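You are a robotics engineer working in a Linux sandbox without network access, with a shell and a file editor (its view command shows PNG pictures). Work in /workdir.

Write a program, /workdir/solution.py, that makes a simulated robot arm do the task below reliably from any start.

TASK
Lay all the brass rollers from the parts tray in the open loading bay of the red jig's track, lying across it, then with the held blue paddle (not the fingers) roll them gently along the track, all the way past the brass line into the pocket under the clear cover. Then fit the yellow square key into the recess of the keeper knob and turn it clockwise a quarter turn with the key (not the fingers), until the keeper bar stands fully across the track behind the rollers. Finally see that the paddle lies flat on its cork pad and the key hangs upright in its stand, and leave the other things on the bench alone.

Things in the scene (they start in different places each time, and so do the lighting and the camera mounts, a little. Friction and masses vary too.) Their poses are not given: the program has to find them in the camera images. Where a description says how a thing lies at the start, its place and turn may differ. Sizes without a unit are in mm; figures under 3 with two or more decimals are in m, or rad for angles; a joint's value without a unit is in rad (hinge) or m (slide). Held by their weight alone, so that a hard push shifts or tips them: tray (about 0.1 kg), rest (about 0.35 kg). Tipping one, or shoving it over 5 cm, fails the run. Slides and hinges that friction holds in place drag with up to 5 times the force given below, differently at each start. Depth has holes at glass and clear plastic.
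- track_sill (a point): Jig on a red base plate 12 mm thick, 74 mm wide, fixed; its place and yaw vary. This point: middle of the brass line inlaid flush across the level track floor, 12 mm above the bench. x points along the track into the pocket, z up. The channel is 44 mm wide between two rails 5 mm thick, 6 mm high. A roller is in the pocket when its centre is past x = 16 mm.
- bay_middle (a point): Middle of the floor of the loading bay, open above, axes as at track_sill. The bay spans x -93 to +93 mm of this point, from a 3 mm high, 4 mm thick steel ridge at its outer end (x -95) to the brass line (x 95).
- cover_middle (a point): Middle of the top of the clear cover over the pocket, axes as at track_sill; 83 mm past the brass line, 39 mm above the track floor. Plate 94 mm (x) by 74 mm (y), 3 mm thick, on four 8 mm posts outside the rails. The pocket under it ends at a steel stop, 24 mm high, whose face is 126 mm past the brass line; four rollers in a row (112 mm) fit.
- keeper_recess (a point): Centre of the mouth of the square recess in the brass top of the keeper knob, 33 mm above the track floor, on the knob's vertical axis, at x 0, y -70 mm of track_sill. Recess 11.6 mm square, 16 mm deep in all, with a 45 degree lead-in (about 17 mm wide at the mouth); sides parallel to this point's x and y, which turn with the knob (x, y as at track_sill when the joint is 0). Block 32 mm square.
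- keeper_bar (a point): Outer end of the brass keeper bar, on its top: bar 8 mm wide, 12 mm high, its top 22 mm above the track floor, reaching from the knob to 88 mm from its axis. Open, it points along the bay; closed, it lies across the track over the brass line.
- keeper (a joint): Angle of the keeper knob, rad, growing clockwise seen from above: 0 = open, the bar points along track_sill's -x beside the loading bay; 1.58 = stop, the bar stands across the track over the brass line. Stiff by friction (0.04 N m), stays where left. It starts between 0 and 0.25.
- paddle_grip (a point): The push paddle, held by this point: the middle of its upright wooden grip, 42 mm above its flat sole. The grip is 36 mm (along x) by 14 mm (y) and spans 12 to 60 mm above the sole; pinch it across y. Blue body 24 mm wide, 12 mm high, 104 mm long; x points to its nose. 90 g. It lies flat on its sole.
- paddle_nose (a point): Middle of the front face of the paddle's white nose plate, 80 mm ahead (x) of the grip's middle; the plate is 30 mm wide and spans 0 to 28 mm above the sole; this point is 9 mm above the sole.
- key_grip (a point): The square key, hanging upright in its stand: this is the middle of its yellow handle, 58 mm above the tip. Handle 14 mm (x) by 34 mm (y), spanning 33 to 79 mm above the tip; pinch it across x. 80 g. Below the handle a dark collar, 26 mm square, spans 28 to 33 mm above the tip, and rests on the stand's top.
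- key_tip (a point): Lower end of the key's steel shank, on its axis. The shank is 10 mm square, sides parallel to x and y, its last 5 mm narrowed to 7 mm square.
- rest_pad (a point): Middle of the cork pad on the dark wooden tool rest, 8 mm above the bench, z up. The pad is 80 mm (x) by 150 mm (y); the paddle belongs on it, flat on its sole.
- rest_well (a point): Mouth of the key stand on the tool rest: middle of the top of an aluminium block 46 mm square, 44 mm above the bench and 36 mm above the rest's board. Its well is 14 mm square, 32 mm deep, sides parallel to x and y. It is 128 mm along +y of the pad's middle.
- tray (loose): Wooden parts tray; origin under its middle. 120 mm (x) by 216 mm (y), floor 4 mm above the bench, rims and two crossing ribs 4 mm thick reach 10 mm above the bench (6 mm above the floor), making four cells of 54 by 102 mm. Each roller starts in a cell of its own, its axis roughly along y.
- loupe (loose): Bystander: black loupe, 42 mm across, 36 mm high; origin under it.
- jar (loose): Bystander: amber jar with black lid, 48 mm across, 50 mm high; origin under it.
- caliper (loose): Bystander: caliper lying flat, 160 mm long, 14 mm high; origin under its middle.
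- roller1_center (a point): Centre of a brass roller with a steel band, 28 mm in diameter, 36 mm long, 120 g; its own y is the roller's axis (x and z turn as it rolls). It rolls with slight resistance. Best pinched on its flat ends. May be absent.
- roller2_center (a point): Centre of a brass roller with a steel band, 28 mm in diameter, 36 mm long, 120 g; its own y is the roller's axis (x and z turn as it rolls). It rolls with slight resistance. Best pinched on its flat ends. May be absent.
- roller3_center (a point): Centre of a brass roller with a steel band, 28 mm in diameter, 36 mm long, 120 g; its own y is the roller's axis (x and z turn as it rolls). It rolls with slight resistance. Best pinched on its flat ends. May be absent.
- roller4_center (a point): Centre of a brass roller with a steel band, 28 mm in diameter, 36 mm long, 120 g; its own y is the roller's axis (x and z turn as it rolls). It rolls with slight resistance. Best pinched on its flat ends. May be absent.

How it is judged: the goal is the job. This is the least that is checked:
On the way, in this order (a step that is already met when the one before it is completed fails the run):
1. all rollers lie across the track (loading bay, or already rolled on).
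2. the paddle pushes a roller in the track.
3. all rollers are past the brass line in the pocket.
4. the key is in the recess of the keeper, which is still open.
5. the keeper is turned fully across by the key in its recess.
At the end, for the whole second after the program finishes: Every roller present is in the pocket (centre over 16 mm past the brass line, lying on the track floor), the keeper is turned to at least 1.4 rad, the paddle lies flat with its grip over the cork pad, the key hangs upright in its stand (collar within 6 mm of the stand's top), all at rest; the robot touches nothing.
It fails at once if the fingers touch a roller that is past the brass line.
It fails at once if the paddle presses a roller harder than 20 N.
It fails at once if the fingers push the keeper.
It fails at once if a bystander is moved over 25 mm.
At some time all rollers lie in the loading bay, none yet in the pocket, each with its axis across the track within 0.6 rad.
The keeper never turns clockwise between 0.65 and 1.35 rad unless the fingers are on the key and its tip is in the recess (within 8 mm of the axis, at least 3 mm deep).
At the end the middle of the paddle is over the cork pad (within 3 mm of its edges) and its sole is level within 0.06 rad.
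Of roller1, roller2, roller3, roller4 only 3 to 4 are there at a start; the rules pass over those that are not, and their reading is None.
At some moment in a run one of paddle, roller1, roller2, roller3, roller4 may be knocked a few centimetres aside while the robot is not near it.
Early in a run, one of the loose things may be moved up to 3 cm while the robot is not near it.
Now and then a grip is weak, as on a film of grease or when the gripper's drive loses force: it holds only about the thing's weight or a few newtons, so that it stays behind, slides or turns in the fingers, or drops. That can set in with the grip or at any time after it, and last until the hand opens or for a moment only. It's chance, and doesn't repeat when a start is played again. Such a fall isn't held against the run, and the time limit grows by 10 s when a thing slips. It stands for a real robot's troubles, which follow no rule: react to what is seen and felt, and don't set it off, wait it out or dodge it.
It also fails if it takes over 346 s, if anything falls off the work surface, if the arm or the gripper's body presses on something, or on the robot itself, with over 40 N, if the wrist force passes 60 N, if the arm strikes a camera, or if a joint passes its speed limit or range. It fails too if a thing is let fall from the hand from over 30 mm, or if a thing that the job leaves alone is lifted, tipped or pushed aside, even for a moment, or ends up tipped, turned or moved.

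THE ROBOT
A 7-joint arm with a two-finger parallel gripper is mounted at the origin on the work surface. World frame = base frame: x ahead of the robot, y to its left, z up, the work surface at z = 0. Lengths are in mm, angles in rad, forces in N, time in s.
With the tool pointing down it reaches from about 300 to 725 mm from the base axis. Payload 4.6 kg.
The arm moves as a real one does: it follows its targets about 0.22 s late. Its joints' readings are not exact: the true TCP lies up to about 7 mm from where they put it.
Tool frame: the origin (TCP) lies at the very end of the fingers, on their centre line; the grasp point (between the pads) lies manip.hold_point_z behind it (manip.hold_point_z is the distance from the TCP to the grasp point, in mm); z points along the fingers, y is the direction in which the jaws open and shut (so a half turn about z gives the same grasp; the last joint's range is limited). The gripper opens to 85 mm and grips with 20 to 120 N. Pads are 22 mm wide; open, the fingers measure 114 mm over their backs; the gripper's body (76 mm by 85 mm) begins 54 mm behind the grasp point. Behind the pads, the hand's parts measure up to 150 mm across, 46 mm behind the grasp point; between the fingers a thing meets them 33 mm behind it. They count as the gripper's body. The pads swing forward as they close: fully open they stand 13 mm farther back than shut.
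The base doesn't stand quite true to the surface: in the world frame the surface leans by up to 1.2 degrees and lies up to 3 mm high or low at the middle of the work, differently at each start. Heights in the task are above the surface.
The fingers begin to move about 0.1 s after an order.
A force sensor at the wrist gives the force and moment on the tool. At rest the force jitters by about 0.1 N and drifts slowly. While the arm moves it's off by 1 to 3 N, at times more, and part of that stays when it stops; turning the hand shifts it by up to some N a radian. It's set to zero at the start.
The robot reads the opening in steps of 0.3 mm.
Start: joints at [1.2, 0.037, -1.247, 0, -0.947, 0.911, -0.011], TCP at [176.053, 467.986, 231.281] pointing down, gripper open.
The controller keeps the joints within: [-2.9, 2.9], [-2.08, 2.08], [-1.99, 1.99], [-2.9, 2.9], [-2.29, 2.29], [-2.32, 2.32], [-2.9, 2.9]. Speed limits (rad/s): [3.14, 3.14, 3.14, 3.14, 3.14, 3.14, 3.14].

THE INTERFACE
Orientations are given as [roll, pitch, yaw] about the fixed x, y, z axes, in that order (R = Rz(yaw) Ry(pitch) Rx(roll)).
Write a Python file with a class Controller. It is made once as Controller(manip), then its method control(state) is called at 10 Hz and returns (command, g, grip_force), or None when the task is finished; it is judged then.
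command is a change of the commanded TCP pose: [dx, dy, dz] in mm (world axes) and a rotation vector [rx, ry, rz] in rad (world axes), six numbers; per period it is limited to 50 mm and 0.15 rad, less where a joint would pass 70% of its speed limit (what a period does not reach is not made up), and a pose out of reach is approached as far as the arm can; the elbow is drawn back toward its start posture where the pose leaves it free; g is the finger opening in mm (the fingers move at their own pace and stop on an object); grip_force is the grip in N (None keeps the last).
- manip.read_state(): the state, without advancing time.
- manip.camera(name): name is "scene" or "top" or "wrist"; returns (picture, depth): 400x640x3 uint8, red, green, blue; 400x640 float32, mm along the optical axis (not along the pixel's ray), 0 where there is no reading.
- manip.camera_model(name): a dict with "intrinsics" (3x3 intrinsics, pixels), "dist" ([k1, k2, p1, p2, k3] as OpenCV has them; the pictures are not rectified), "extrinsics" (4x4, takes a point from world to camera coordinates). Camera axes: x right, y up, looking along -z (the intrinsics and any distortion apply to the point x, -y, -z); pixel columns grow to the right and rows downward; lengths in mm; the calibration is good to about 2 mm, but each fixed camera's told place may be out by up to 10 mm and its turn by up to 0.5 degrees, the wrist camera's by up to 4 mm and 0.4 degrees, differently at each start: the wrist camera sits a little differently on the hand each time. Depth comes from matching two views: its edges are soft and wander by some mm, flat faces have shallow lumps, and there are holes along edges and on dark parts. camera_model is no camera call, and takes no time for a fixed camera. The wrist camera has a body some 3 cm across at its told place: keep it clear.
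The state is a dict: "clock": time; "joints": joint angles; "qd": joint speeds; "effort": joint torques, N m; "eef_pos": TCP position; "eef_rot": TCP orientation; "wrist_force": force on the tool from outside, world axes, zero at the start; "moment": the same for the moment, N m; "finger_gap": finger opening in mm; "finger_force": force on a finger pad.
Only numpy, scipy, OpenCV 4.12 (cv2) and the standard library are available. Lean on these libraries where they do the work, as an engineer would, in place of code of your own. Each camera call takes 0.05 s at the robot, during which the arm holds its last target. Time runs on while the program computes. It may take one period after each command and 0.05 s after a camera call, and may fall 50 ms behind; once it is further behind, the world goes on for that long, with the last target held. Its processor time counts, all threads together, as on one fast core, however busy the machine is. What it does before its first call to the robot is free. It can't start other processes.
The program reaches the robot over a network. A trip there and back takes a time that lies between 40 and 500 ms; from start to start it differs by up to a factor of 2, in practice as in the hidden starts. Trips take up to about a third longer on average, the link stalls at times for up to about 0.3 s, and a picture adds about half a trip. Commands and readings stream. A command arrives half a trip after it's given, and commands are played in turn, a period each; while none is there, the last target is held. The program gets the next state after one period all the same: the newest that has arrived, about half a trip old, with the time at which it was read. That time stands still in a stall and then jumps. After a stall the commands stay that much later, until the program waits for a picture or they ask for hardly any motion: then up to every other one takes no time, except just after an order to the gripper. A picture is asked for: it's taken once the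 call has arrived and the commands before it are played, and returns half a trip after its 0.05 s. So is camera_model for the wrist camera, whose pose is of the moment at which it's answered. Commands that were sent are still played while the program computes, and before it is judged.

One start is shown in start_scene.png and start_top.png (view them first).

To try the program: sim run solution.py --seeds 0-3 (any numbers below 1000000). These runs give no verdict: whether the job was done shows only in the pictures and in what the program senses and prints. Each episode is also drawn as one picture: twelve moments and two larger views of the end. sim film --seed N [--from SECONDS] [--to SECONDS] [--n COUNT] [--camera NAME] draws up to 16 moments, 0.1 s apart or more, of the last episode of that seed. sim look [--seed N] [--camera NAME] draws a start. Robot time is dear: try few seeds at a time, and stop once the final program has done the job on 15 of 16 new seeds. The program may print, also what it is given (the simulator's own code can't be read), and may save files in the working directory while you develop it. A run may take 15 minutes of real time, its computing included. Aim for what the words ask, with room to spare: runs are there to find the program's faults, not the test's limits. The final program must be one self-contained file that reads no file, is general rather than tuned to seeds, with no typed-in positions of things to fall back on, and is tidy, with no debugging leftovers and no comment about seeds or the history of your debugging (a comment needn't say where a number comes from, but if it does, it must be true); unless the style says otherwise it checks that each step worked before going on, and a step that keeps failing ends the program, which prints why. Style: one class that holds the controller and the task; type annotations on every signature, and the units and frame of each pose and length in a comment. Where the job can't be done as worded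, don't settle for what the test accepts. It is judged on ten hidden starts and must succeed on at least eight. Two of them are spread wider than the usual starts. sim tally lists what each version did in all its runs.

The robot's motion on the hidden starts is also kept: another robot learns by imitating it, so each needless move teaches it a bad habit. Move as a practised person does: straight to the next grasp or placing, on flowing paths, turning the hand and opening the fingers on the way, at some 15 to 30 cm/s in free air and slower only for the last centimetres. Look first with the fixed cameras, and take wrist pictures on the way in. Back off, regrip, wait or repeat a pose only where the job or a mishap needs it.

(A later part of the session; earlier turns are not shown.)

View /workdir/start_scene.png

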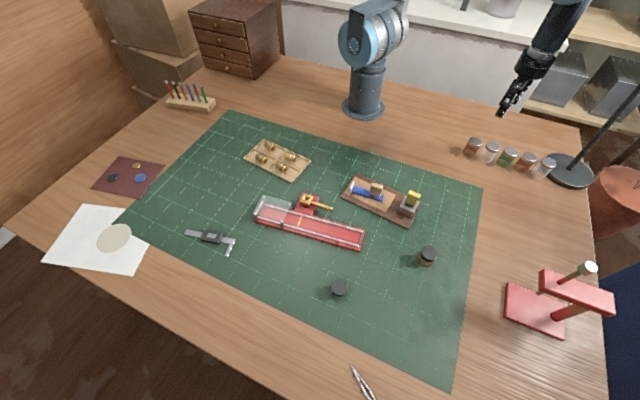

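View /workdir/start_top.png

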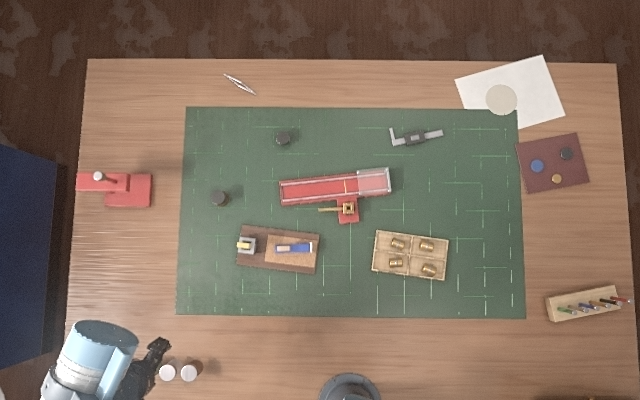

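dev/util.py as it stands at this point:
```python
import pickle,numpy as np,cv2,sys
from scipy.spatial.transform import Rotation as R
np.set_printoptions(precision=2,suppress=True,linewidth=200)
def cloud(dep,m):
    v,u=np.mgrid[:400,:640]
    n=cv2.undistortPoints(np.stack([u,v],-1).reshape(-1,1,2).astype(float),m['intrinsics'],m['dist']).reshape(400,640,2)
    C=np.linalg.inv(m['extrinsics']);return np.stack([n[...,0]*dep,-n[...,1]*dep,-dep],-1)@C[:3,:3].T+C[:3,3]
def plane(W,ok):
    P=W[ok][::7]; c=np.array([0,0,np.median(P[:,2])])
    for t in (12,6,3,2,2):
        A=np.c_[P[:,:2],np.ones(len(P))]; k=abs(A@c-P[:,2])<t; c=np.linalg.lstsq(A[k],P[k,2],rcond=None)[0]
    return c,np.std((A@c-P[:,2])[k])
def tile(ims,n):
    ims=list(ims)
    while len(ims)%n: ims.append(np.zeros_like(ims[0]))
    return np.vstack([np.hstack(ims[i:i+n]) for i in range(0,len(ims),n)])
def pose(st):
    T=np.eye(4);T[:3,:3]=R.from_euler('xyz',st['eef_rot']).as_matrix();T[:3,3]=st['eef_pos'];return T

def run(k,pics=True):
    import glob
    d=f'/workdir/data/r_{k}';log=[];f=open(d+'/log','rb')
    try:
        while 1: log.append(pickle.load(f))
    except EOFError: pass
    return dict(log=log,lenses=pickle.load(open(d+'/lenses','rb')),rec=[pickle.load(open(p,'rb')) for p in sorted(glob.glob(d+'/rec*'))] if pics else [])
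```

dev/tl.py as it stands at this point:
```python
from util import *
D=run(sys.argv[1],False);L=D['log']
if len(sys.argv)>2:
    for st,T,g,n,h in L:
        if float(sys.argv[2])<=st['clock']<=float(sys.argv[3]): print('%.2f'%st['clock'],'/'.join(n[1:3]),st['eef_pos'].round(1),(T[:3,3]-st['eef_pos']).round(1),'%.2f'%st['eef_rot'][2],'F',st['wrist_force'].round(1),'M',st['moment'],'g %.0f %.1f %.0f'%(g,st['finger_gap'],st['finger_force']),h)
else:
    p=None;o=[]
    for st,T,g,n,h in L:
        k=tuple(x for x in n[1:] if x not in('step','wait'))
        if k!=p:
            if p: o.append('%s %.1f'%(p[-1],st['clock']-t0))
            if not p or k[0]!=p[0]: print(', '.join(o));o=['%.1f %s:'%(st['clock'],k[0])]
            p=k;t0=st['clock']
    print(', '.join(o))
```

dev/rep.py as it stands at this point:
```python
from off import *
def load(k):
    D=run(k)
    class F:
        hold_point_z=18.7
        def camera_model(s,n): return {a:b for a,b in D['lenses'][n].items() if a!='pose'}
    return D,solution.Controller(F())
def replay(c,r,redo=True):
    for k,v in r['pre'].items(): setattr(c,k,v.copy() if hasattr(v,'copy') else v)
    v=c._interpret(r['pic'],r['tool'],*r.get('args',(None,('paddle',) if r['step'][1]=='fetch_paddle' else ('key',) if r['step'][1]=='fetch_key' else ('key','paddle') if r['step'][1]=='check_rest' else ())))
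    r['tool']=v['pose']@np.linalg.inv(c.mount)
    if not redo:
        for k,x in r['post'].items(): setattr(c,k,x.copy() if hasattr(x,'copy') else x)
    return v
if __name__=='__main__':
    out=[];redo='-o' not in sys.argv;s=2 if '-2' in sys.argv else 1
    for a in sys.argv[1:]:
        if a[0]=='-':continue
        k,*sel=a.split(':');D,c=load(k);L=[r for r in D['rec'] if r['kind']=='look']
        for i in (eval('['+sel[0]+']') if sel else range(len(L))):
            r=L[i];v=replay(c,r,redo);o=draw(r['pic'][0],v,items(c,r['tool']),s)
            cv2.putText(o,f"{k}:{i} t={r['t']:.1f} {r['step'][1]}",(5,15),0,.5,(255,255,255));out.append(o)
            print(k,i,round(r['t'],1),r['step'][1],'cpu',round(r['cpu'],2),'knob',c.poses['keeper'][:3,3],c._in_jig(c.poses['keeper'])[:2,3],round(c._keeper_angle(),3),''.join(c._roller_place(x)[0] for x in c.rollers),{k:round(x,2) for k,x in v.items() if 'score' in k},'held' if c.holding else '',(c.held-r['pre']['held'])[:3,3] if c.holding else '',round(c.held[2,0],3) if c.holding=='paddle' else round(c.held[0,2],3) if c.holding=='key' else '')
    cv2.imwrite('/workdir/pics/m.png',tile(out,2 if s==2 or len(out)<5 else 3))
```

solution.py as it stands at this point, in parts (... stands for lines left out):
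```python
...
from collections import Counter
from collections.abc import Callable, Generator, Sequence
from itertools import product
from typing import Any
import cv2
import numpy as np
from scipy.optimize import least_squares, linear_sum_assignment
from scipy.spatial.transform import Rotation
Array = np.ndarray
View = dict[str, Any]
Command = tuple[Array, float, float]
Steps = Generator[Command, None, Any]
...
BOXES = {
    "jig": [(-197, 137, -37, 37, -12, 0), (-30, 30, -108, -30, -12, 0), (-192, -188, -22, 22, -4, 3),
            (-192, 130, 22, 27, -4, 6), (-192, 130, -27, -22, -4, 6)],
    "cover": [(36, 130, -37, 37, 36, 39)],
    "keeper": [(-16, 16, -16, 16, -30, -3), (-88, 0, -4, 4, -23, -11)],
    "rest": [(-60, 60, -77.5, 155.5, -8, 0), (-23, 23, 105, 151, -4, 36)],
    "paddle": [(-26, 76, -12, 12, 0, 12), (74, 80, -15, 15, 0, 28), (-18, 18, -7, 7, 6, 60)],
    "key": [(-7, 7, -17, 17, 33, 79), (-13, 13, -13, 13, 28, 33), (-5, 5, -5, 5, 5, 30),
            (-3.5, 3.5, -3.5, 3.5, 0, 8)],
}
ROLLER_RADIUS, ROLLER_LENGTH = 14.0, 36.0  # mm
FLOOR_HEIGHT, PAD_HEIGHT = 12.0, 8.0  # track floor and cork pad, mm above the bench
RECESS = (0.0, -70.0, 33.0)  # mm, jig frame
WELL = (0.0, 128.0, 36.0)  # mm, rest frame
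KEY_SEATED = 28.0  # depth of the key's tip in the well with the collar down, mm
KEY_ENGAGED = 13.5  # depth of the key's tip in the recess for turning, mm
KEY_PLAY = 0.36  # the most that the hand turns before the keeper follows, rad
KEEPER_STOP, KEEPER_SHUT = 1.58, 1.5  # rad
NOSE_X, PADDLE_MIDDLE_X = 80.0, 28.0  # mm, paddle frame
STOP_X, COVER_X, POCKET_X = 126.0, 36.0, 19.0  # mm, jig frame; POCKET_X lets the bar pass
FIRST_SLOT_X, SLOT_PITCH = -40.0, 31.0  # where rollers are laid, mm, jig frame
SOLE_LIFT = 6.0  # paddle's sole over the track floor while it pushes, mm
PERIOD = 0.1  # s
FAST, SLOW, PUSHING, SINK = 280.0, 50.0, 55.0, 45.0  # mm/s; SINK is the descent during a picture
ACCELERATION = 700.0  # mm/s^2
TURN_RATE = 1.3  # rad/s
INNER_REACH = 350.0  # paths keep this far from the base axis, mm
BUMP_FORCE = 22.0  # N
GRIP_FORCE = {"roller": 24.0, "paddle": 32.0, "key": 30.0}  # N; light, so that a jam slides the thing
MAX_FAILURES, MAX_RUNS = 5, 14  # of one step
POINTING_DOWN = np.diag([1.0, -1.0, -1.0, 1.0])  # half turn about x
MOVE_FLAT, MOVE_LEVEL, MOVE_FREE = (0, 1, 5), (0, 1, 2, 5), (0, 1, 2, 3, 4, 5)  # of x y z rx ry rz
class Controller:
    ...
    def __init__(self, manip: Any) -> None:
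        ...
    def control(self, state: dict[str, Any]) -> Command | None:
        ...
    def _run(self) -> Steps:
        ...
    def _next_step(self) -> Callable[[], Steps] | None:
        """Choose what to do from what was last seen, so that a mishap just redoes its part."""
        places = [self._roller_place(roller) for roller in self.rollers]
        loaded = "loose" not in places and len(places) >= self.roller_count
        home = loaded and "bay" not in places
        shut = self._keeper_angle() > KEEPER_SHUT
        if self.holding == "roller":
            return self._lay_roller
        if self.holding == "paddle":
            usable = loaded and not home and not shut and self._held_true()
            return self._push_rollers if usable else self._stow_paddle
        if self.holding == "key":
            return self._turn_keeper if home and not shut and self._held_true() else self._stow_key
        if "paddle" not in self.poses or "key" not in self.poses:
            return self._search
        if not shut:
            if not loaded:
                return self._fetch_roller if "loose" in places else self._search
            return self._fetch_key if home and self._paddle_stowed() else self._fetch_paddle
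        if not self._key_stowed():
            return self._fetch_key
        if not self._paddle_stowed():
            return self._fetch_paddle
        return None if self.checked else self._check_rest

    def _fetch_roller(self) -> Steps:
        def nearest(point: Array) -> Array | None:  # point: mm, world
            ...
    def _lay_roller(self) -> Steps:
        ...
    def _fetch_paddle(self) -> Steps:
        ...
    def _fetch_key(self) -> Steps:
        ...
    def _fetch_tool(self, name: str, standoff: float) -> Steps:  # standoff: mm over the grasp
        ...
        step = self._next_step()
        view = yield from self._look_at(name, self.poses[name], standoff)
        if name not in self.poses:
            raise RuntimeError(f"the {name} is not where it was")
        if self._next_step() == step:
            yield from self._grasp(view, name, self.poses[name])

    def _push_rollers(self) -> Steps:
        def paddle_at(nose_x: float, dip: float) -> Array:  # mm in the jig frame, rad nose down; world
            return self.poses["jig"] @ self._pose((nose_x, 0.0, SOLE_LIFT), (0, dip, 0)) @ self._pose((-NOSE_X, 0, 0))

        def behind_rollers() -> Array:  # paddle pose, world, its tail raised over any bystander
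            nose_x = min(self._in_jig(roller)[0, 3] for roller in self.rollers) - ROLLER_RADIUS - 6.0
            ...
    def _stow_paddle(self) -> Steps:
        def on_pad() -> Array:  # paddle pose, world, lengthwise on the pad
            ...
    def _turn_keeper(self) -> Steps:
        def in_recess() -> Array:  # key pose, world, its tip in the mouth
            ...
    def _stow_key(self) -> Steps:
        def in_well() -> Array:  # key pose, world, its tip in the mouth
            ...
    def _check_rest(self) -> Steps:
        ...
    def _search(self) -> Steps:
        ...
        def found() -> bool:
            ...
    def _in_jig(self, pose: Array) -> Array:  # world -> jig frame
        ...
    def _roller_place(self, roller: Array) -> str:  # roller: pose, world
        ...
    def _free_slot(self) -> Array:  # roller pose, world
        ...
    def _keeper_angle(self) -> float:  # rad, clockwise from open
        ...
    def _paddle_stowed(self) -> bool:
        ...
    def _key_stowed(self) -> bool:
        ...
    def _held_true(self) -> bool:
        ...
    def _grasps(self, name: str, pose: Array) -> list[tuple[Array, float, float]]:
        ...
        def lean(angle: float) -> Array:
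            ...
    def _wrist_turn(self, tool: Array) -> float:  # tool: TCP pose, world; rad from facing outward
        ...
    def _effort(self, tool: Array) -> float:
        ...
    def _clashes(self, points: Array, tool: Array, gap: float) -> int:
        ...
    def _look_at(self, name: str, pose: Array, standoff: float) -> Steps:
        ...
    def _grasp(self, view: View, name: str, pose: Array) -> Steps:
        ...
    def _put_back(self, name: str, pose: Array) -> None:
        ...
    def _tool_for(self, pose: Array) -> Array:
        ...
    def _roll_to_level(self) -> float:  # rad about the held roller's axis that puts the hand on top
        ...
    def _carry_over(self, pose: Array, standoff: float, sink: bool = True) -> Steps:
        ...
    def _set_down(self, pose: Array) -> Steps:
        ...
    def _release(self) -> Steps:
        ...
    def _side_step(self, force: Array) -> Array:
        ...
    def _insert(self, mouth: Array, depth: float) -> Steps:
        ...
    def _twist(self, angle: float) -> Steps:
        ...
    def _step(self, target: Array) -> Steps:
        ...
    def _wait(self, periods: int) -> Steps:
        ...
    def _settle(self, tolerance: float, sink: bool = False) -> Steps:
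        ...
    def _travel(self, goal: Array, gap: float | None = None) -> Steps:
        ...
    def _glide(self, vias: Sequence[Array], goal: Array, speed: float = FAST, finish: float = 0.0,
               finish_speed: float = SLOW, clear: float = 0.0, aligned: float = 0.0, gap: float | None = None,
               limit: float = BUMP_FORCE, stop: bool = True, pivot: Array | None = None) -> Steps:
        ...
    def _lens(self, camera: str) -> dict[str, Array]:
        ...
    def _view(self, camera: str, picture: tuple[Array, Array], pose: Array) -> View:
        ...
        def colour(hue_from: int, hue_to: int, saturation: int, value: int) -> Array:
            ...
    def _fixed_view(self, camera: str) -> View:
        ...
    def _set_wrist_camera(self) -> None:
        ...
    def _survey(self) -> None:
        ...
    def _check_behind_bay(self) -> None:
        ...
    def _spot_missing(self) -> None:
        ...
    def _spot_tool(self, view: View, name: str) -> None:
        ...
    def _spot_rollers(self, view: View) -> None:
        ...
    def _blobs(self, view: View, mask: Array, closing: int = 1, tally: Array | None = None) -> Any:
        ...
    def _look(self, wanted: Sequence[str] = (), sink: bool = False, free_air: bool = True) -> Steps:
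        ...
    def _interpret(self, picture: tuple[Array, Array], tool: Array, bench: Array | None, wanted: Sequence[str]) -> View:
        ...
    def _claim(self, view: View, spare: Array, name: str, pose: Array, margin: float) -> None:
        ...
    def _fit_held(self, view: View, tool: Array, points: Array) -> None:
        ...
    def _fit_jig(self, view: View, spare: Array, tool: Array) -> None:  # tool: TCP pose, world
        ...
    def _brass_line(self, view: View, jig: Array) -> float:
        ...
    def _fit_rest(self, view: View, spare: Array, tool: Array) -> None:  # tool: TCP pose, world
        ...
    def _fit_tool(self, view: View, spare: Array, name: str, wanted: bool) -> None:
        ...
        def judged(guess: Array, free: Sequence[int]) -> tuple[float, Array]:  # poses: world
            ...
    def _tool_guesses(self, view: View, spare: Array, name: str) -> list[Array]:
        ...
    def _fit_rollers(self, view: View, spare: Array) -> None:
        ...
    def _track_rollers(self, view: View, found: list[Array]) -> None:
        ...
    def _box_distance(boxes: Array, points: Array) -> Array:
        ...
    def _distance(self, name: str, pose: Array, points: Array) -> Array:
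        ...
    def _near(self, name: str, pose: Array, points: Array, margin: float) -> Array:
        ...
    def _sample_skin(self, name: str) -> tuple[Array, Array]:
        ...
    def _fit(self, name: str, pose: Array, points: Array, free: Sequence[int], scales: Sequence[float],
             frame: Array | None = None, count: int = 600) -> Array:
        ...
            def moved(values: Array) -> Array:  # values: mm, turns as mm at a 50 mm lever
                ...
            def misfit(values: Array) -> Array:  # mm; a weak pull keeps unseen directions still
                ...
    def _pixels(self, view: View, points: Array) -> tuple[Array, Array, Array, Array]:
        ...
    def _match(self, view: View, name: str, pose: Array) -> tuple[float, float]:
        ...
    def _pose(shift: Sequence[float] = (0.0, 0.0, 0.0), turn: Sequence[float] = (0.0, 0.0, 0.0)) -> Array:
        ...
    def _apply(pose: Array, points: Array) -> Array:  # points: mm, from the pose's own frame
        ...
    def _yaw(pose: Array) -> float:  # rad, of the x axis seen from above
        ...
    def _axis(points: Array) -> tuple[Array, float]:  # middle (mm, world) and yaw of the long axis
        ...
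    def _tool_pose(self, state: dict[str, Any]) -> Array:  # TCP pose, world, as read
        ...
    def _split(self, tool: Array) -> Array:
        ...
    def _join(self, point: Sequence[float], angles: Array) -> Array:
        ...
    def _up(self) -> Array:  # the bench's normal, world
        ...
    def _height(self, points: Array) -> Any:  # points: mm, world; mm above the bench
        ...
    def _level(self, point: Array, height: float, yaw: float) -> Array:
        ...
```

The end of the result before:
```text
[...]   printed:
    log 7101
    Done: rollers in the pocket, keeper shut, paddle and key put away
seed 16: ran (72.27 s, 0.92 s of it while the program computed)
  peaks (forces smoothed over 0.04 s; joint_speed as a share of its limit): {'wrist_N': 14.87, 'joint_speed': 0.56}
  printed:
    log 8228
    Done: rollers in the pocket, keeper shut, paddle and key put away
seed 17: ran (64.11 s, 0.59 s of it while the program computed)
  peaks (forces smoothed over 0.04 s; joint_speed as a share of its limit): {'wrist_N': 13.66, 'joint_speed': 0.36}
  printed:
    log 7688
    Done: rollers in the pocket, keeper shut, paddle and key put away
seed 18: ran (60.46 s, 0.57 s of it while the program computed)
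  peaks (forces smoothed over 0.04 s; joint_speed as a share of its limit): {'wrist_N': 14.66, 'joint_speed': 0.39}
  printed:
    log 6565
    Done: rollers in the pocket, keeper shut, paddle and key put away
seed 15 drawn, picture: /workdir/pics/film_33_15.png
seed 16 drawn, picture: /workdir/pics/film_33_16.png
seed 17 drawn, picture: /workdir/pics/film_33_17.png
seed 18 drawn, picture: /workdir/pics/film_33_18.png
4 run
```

```bash
cd /workdir; cat > dev/sum.py <<'E'
from util import *
for k in sys.argv[1:]:
    D=run(k);L=D['log'];seq=[]
    F=np.array([s[0]['wrist_force'] for s in L]);t=np.array([s[0]['clock'] for s in L]);P=np.array([s[0]['eef_pos'] for s in L]);Y=np.array([s[0]['eef_rot'][2] for s in L])
    for i,(st,T,g,n,h) in enumerate(L):
        if not n: continue
        if not seq or seq[-1][0]!=n[1]: seq.append([n[1],0,st['clock']])
        seq[-1][1]=max(seq[-1][1],np.linalg.norm(F[i]-np.median(F[max(0,i-20):i+20],0)))
    tt=np.arange(0,t[-1],.1);v=np.linalg.norm(np.diff(np.array([np.interp(tt,t,P[:,j]) for j in range(3)]).T,axis=0),axis=1)*10;w=abs(np.diff(np.interp(tt,t,np.unwrap(Y))))*10
    lk=[r for r in D['rec'] if r['kind']=='look'];J=lk[-1]['post']['poses']
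    push=[s for s in L if s[3] and s[3][1]=='push_rollers']
    print(k,'T=%.0f idle=%.2f vmax=%.0f'%(t[-1],np.mean((v<10)&(w<.1)),np.percentile(v,98)),'keeper %.2f'%-np.arctan2(*(np.linalg.inv(J['jig'])@J['keeper'])[1::-1,0]),'dip %.2f'%max([np.arccos(-s[1][2,2]) for s in push]+[0]),'rmax %.0f'%np.hypot(P[:,0],P[:,1]).max(),'q3 %.2f..%.2f'%(min(s[0]['joints'][2] for s in L),max(s[0]['joints'][2] for s in L)),'|',' '.join('%s%d'%(''.join(x[0] for x in n.split('_')),f) for n,f,_ in seq))
E
cat > dev/ends.py <<'E'
from util import *
import glob
ims=[]
for f in sorted(glob.glob(f'/workdir/pics/film_{sys.argv[1]}_*.png')):
    im=cv2.imread(f);o=np.hstack([cv2.resize(im[675:,100:550],(300,300),interpolation=cv2.INTER_AREA),im[750:1050,740:1100]]);cv2.putText(o,f.split('_')[-1][:-4],(5,20),0,.7,(0,255,255),2);ims.append(o)
cv2.imwrite('/workdir/pics/m.png',tile(ims,2 if len(ims)<7 else 3))
E
python3 dev/sum.py 7101 8228 7688 6565; python3 dev/ends.py 33; python3 dev/tl.py 7101 10 20 | cut -c1-110
```

View /workdir/pics/m.png

```text
7101 T=58 idle=0.21 vmax=270 keeper 1.57 dip 0.03 rmax 692 q3 -1.79..-0.85 | fr1 lr12 fr2 lr19 fr1 lr11 fp1 pr10 sp2 fk2 tk5 sk8 cr1
8228 T=70 idle=0.24 vmax=275 keeper 1.62 dip 0.01 rmax 706 q3 -1.83..-0.76 | fr1 lr15 fr2 lr15 fr2 lr11 fr2 lr12 fp1 pr7 sp1 fk1 tk7 sk3 cr1
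7688 T=62 idle=0.25 vmax=277 keeper 1.61 dip 0.02 rmax 742 q3 -1.68..-0.57 | fr1 lr15 fr1 lr13 fr2 lr12 fp1 pr12 sp1 fk2 tk8 sk7 cr1
6565 T=59 idle=0.20 vmax=271 keeper 1.62 dip 0.04 rmax 758 q3 -1.72..-0.50 | fr2 lr21 fr2 lr18 fr2 lr12 fp1 pr11 sp2 fk1 tk12 sk11 cr1
10.02 fetch_roller/look_at [641.1  35.5  23.9] [-11.7   9.7  43.6] -1.70 F [-0.7 -2.5  0.1] M [ 0.04 -0.03 -0.
10.12 fetch_roller/look_at [640.7  35.5  24.6] [-22.6  20.9  49. ] -1.70 F [-1.  -2.6 -0.1] M [ 0.03 -0.03 -0.
10.22 fetch_roller/look_at [640.3  35.5  30.2] [-32.4  31.1  46. ] -1.70 F [-1.1 -3.  -0.2] M [ 0.04 -0.02 -0.
10.31 fetch_roller/look_at [639.7  35.9  39.9] [-41.1  40.1  37.3] -1.69 F [-1.  -3.  -0.5] M [ 0.01 -0.04 -0.
10.41 fetch_roller/look_at [636.3  39.7  53.5] [-46.5  45.3  24.3] -1.63 F [-0.8 -3.3 -0.1] M [ 0.02 -0.03 -0.
10.52 fetch_roller/look_at [628.1  48.   65.8] [-46.9  45.6  12.5] -1.53 F [-0.9 -3.8  2. ] M [ 0.04 -0.   -0.
10.61 fetch_roller/look_at [619.3  56.7  72. ] [-46.5  45.5   6.8] -1.43 F [-0.9 -2.1  0.8] M [ 0.06 -0.01 -0.
10.72 fetch_roller/look_at [608.9  67.2  76. ] [-44.6  43.7   3.2] -1.30 F [ 0.  -2.6  0.2] M [ 0.06  0.01 -0.
10.82 fetch_roller/look_at [599.5  76.5  77.9] [-44.1  43.2   1.8] -1.18 F [ 0.7 -3.4  0.8] M [ 0.04  0.01 -0.
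10.93 fetch_roller/look_at [589.9  86.2  79. ] [-43.7  42.9   1.2] -1.05 F [ 0.8 -2.9 -0.2] M [ 0.06  0.02 -0.
10.94 fetch_roller/look_at [588.4  87.7  79.1] [-52.4  51.8   1.6] -1.02 F [-0.  -2.6 -0.1] M [ 0.04  0.01 -0.
11.11 fetch_roller/look_at [574.  102.2  80.1] [-49.8  49.2   1.3] -0.82 F [-0.2 -2.1 -0.1] M [ 0.04  0.01 -0.
11.22 fetch_roller/look_at [565.  111.2  80.7] [-52.1  51.6   1.4] -0.69 F [-0.5 -0.8  1.1] M [ 0.06  0.05 -0.
11.32 fetch_roller/look_at [558.1 118.2  81. ] [-52.   51.5   1.4] -0.59 F [ 0.6 -2.4  0.1] M [ 0.03  0.   -0.
11.41 fetch_roller/look_at [551.9 124.5  81.3] [-48.1  47.5   1.2] -0.51 F [ 1.2 -2.7 -0.3] M [ 0.01  0.02 -0.
11.52 fetch_roller/look_at [542.1 134.5  81.9] [-38.3  37.5  -3.9] -0.38 F [ 1.4 -2.4  0.5] M [ 0.02  0.01 -0.
11.60 fetch_roller/look_at [533.5 143.3  82.4] [-29.6  28.7  -8.9] -0.29 F [ 1.5 -1.9  1.3] M [ 0.01  0.02 -0.
11.71 fetch_roller/look_at [522.1 154.9  83.1] [-18.3  17.1 -14. ] -0.18 F [ 0.4 -1.7  0.2] M [ 0.04  0.04 -0.
11.81 fetch_roller/look_at [513.7 163.3  83.5] [ -9.9   8.7 -19. ] -0.10 F [ 0.7 -1.9  0.1] M [ 0.04  0.05 -0.
11.93 fetch_roller/look_at [508.1 169.   83. ] [ -4.3   3.  -22.9] -0.06 F [ 0.2 -1.5 -0. ] M [ 0.04  0.05 -0.
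12.02 fetch_roller/look_at [505.9 170.7  80.3] [ -2.    1.3 -20.2] -0.04 F [ 0.4 -1.5  0.5] M [ 0.04  0.03 -0.
12.12 fetch_roller/grasp [504.3 171.4  76.5] [ -0.5   0.5 -19.9] -0.04 F [ 0.7 -1.6  0.3] M [ 0.03  0.05 -0.04
12.59 fetch_roller/grasp [503.9 172.1  61. ] [ -0.1  -0.4 -14.8] -0.03 F [ 0.8 -1.4  0.4] M [ 0.02  0.02 -0.05
12.68 fetch_roller/grasp [504.  172.2  60.7] [ -0.1  -0.2 -29.1] -0.03 F [ 0.8 -1.4  0.3] M [ 0.02  0.02 -0.05
12.79 fetch_roller/grasp [504.  172.2  60.2] [ -0.2  -0.1 -37.5] -0.03 F [ 1.  -1.2  0.3] M [ 0.02  0.04 -0.05
12.85 fetch_roller/grasp [504.  172.2  59.2] [ -0.2   0.  -41.6] -0.03 F [ 0.9 -1.7  0.4] M [ 0.02  0.04 -0.05
12.99 fetch_roller/grasp [504.2 172.   51.3] [ -0.4   0.3 -36.8] -0.03 F [ 0.9 -2.   0.6] M [ 0.01  0.03 -0.05
13.09 fetch_roller/grasp [504.  172.3  40.9] [ -0.2  -0.  -26.4] -0.02 F [ 0.7 -1.9  0.5] M [ 0.02  0.01 -0.05
13.15 fetch_roller/grasp [503.9 172.4  34.8] [ -0.   -0.1 -20.3] -0.02 F [ 1.1 -1.1  0.4] M [ 0.02  0.   -0.05
13.29 fetch_roller/grasp [503.8 172.2  23.6] [ 0.1  0.1 -9.1] -0.02 F [ 1.  -1.5 -0.1] M [ 0.02  0.01 -0.05] g
13.39 fetch_roller/grasp [503.8 172.3  18.8] [-0.  -0.  -4.3] -0.02 F [ 0.4 -1.3 -0.5] M [ 0.02  0.02 -0.06] g
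13.47 fetch_roller/grasp [503.9 172.4  16.7] [-0.  -0.1 -2.2] -0.02 F [ 0.8 -1.5  0.1] M [ 0.02  0.01 -0.05] g
13.60 fetch_roller/grasp [504.  172.5  15.5] [-0.1 -0.2 -1. ] -0.02 F [ 1.1 -1.6  0.1] M [ 0.01  0.   -0.05] g
13.69 fetch_roller/grasp [504.  172.5  15.1] [-0.2 -0.2 -0.6] -0.02 F [ 0.8 -1.3  0. ] M [ 0.01  0.01 -0.05] g
13.79 lay_roller/carry_over [504.1 172.5  15. ] [-0.2 -0.2  2.7] -0.02 F [ 0.5 -6.  19.3] M [-0.61  0.05 -0.04
13.88 lay_roller/carry_over [504.1 172.5  15. ] [-0.4 -0.5 12.4] -0.02 F [-1.7 -2.5 13. ] M [-0.16  0.57 -0.04
13.99 lay_roller/carry_over [504.2 172.5  15. ] [-0.1 -1.2 28.4] -0.02 F [-2.4 -2.9 12.9] M [-0.21  0.7  -0.04
14.07 lay_roller/carry_over [504.2 172.5  15. ] [ 5.  -5.5 47.3] -0.02 F [-2.5 -3.  12.5] M [-0.23  0.68 -0.04
14.15 lay_roller/carry_over [504.2 172.5  15.2] [ 14.2 -12.7  58.6] -0.02 F [ 1.  -1.1 -1.6] M [ 0.01 -0.   -0
14.28 lay_roller/carry_over [503.6 172.2  20.8] [ 25.2 -20.3  58.9] -0.02 F [ 1.3 -1.4 -2. ] M [ 0.01  0.02 -0
14.39 lay_roller/carry_over [504.1 171.7  32.9] [ 34.9 -27.4  49.1] -0.05 F [ 1.5 -0.7 -2.2] M [ 0.03  0.03 -0
14.48 lay_roller/carry_over [506.8 169.8  46.6] [ 41.9 -32.8  36.1] -0.10 F [-0.2 -0.9 -1.1] M [ 0.05  0.04 -0
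14.59 lay_roller/carry_over [513.5 165.2  61.8] [ 44.8 -35.2  20.8] -0.21 F [ 0.3 -2.  -1.6] M [ 0.04  0.03 -0
14.68 lay_roller/carry_over [520.  160.   70.6] [ 47.7 -37.   11.8] -0.30 F [ 0.8 -1.4 -0.6] M [ 0.02  0.03 -0
14.79 lay_roller/carry_over [530.4 151.8  77.9] [ 46.7 -35.8   4.3] -0.44 F [ 0.7 -2.7 -1.8] M [ 0.03  0.   -0
14.88 lay_roller/carry_over [539.2 145.2  80.9] [ 47.6 -36.5   1.1] -0.55 F [ 0.2 -2.5  0. ] M [ 0.01  0.01 -0
14.95 lay_roller/carry_over [545.5 140.4  82. ] [ 51.6 -39.4  -0.3] -0.63 F [ 1.7 -2.4 -1.4] M [ 0.03 -0.01 -0
15.07 lay_roller/carry_over [557.4 131.5  82.9] [ 51.1 -38.8  -1.4] -0.79 F [ 1.6 -3.2 -0.9] M [ 0.04  0.01 -0
15.18 lay_roller/carry_over [567.4 124.   83. ] [ 54.1 -41.   -1.8] -0.92 F [ 0.7 -1.3 -1.5] M [ 0.04 -0.   -0
15.29 lay_roller/carry_over [577.  116.8  82.9] [ 57.3 -43.4  -2. ] -1.04 F [ 0.1 -2.9 -1.7] M [ 0.03 -0.   -0
15.38 lay_roller/carry_over [585.  111.   82.8] [ 57.1 -43.3  -2.1] -1.14 F [-0.7 -2.3 -0.9] M [ 0.05 -0.01 -0
15.48 lay_roller/carry_over [596.2 102.8  82.6] [ 48.5 -37.   -1.9] -1.28 F [-0.8 -2.8 -0.5] M [ 0.03  0.01 -0
15.59 lay_roller/carry_over [608.7  93.6  82.4] [ 36.  -27.8  -6.2] -1.41 F [-0.8 -2.4 -0.4] M [ 0.04 -0.02 -0
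15.70 lay_roller/carry_over [621.8  83.8  82.1] [ 22.8 -18.1 -10.4] -1.53 F [-0.3 -2.8 -2.3] M [ 0.02 -0.04 -0
15.79 lay_roller/carry_over [631.4  76.6  81.8] [ 13.3 -10.8 -14.6] -1.61 F [-0.6 -2.1 -1.2] M [ 0.01 -0.06 -0
15.89 lay_roller/carry_over [638.3  71.2  81.4] [  6.3  -5.4 -18.7] -1.66 F [-0.2 -2.3 -0.8] M [ 0.01 -0.05 -0
15.99 lay_roller/carry_over [642.   68.4  79.5] [  2.7  -2.6 -21.3] -1.69 F [-1.2 -3.7 -0.5] M [ 0.02 -0.04 -0
16.07 lay_roller/carry_over [642.9  67.2  76.7] [  1.8  -1.4 -18.5] -1.70 F [-1.4 -2.6 -1.4] M [ 0.02  0.02 -0
16.18 lay_roller/set_down [644.4  66.6  73. ] [  0.1  -0.2 -17.8] -1.70 F [-0.5 -2.7 -1.2] M [ 0.04 -0.04 -0.0
16.66 lay_roller/set_down [644.8  66.   59. ] [ -0.3   1.2 -13. ] -1.70 F [-0.8 -2.9 -1. ] M [ 0.04 -0.02 -0.0
16.74 lay_roller/set_down [644.8  66.   58.7] [ -0.1   1.5 -23.2] -1.70 F [-1.  -2.7 -1.2] M [ 0.04 -0.02 -0.0
16.88 lay_roller/set_down [644.8  65.9  58. ] [ -0.1   1.6 -27.4] -1.70 F [-0.5 -2.9 -0.9] M [ 0.04 -0.03 -0.0
16.97 lay_roller/set_down [644.8  65.9  55.5] [  0.    1.8 -28.6] -1.71 F [-0.9 -3.1 -0.3] M [ 0.03 -0.02 -0.0
17.07 lay_roller/set_down [644.7  66.3  49.4] [  0.2   1.4 -25.1] -1.71 F [-0.6 -2.5 -1. ] M [ 0.04 -0.01 -0.0
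17.18 lay_roller/set_down [644.9  66.9  41.8] [  0.1   0.8 -17.5] -1.71 F [-0.9 -2.3 -1.5] M [ 0.04 -0.02 -0.0
17.25 lay_roller/set_down [644.8  67.3  36.8] [  0.1   0.4 -12.5] -1.71 F [-1.3 -2.5 -1.3] M [ 0.04 -0.02 -0.0
17.36 lay_roller/set_down [644.8  67.6  31.3] [ 0.1  0.1 -7. ] -1.71 F [-1.3 -2.7 -1.5] M [ 0.04 -0.   -0.05] 
17.47 lay_roller/set_down [644.9  67.7  27.5] [-0.  -0.  -3.2] -1.71 F [-1.1 -3.  -1.5] M [ 0.03 -0.01 -0.06] 
17.57 lay_roller/set_down [645.   67.8  25.8] [-0.1 -0.1 -1.5] -1.71 F [-0.7 -3.  -1.7] M [ 0.04 -0.01 -0.05] 
17.67 fetch_roller/look_at [645.   67.8  25.1] [-0.2 -0.2  2.5] -1.71 F [-1.1 -2.4 -1.1] M [ 0.02 -0.01 -0.05]
17.76 fetch_roller/look_at [645.1  67.9  24.9] [-0.5 -0.4 12.4] -1.71 F [-0.8 -2.7  0.3] M [ 0.04 -0.   -0.05]
17.87 fetch_roller/look_at [645.2  67.9  24.8] [-1.6  0.8 28.6] -1.71 F [-1.1 -2.5  0.1] M [ 0.03  0.01 -0.06]
17.98 fetch_roller/look_at [645.3  67.9  24.8] [-7.6 14.7 44.7] -1.71 F [-1.  -2.7  0.2] M [ 0.04 -0.01 -0.06]
18.07 fetch_roller/look_at [645.   67.9  25.8] [-15.1  34.1  50.1] -1.71 F [-1.1 -2.8 -0.5] M [ 0.03 -0.02 -0.
18.14 fetch_roller/look_at [644.5  67.8  29.3] [-21.5  51.2  48.6] -1.71 F [-0.9 -3.4 -0.7] M [ 0.05 -0.02 -0.
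18.27 fetch_roller/look_at [643.8  69.3  43.9] [-27.   65.2  34.8] -1.68 F [-0.5 -3.3 -0.9] M [-0.01 -0.03 -0.
18.37 fetch_roller/look_at [641.3  75.9  56.5] [-30.3  73.2  22.9] -1.63 F [-0.3 -3.7  0.8] M [-0.   -0.05 -0.
18.46 fetch_roller/look_at [637.1  87.9  67. ] [-31.8  75.4  13. ] -1.55 F [-0.3 -3.5  0.2] M [ 0.04 -0.02 -0.
18.57 fetch_roller/look_at [630.6 105.   74.6] [-30.8  72.3   6. ] -1.43 F [-1.  -3.1 -0.3] M [ 0.04 -0.   -0.
18.66 fetch_roller/look_at [624.  119.6  77.6] [-29.9  71.9   3.6] -1.32 F [-0.  -2.5  0.6] M [ 0.05  0.01 -0.
18.77 fetch_roller/look_at [616.8 137.4  79.6] [-28.6  68.7   2.2] -1.18 F [-0.3 -3.   0.3] M [ 0.05  0.01 -0.
18.86 fetch_roller/look_at [611.9 149.6  80.5] [-29.8  72.    2. ] -1.08 F [-1.2 -2.4  0.2] M [ 0.04  0.01 -0.
18.97 fetch_roller/look_at [605.6 165.1  81.3] [-30.5  73.9   1.9] -0.94 F [-0.6 -3.1 -0.1] M [ 0.05  0.02 -0.
19.07 fetch_roller/look_at [599.5 180.5  82.1] [-32.1  78.    2. ] -0.81 F [ 0.4 -2.8  0.3] M [ 0.04  0.01 -0.
19.15 fetch_roller/look_at [595.2 191.3  82.6] [-33.8  82.3   2.2] -0.71 F [ 0.7 -2.6  0.4] M [ 0.04  0.02 -0.
19.26 fetch_roller/look_at [588.7 207.5  83.3] [-31.   75.1   1.9] -0.58 F [ 0.6 -2.5 -0.1] M [ 0.03  0.01 -0.
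19.34 fetch_roller/look_at [583.4 220.9  83.9] [-26.9  64.8   1.4] -0.47 F [ 0.6 -1.6 -0.2] M [ 0.01  0.02 -0.
19.43 fetch_roller/look_at [577.2 236.8  84.3] [-20.6  49.   -3.6] -0.36 F [ 1.1 -1.9  0.2] M [ 0.04  0.01 -0.
19.57 fetch_roller/look_at [568.1 259.   85.1] [-11.5  26.7  -8.9] -0.22 F [-0.1 -0.7 -0.4] M [ 0.06  0.05 -0.
19.67 fetch_roller/look_at [562.5 271.7  85.8] [ -6.  14. -14.] -0.16 F [ 0.7 -1.3  1.1] M [ 0.06  0.03 -0.06]
19.77 fetch_roller/look_at [559.1 279.5  85.7] [ -2.6   6.2 -18.4] -0.12 F [ 0.2 -1.1  0.5] M [ 0.06  0.05 -0.
19.87 fetch_roller/look_at [557.8 283.2  84.2] [ -1.3   2.5 -21.4] -0.10 F [ 0.3 -1.4  0.4] M [ 0.03  0.05 -0.
19.97 fetch_roller/grasp [557.4 284.8  80.6] [ -0.7   1.  -21.3] -0.09 F [ 1.  -1.3  0.8] M [ 0.03  0.03 -0.05
```

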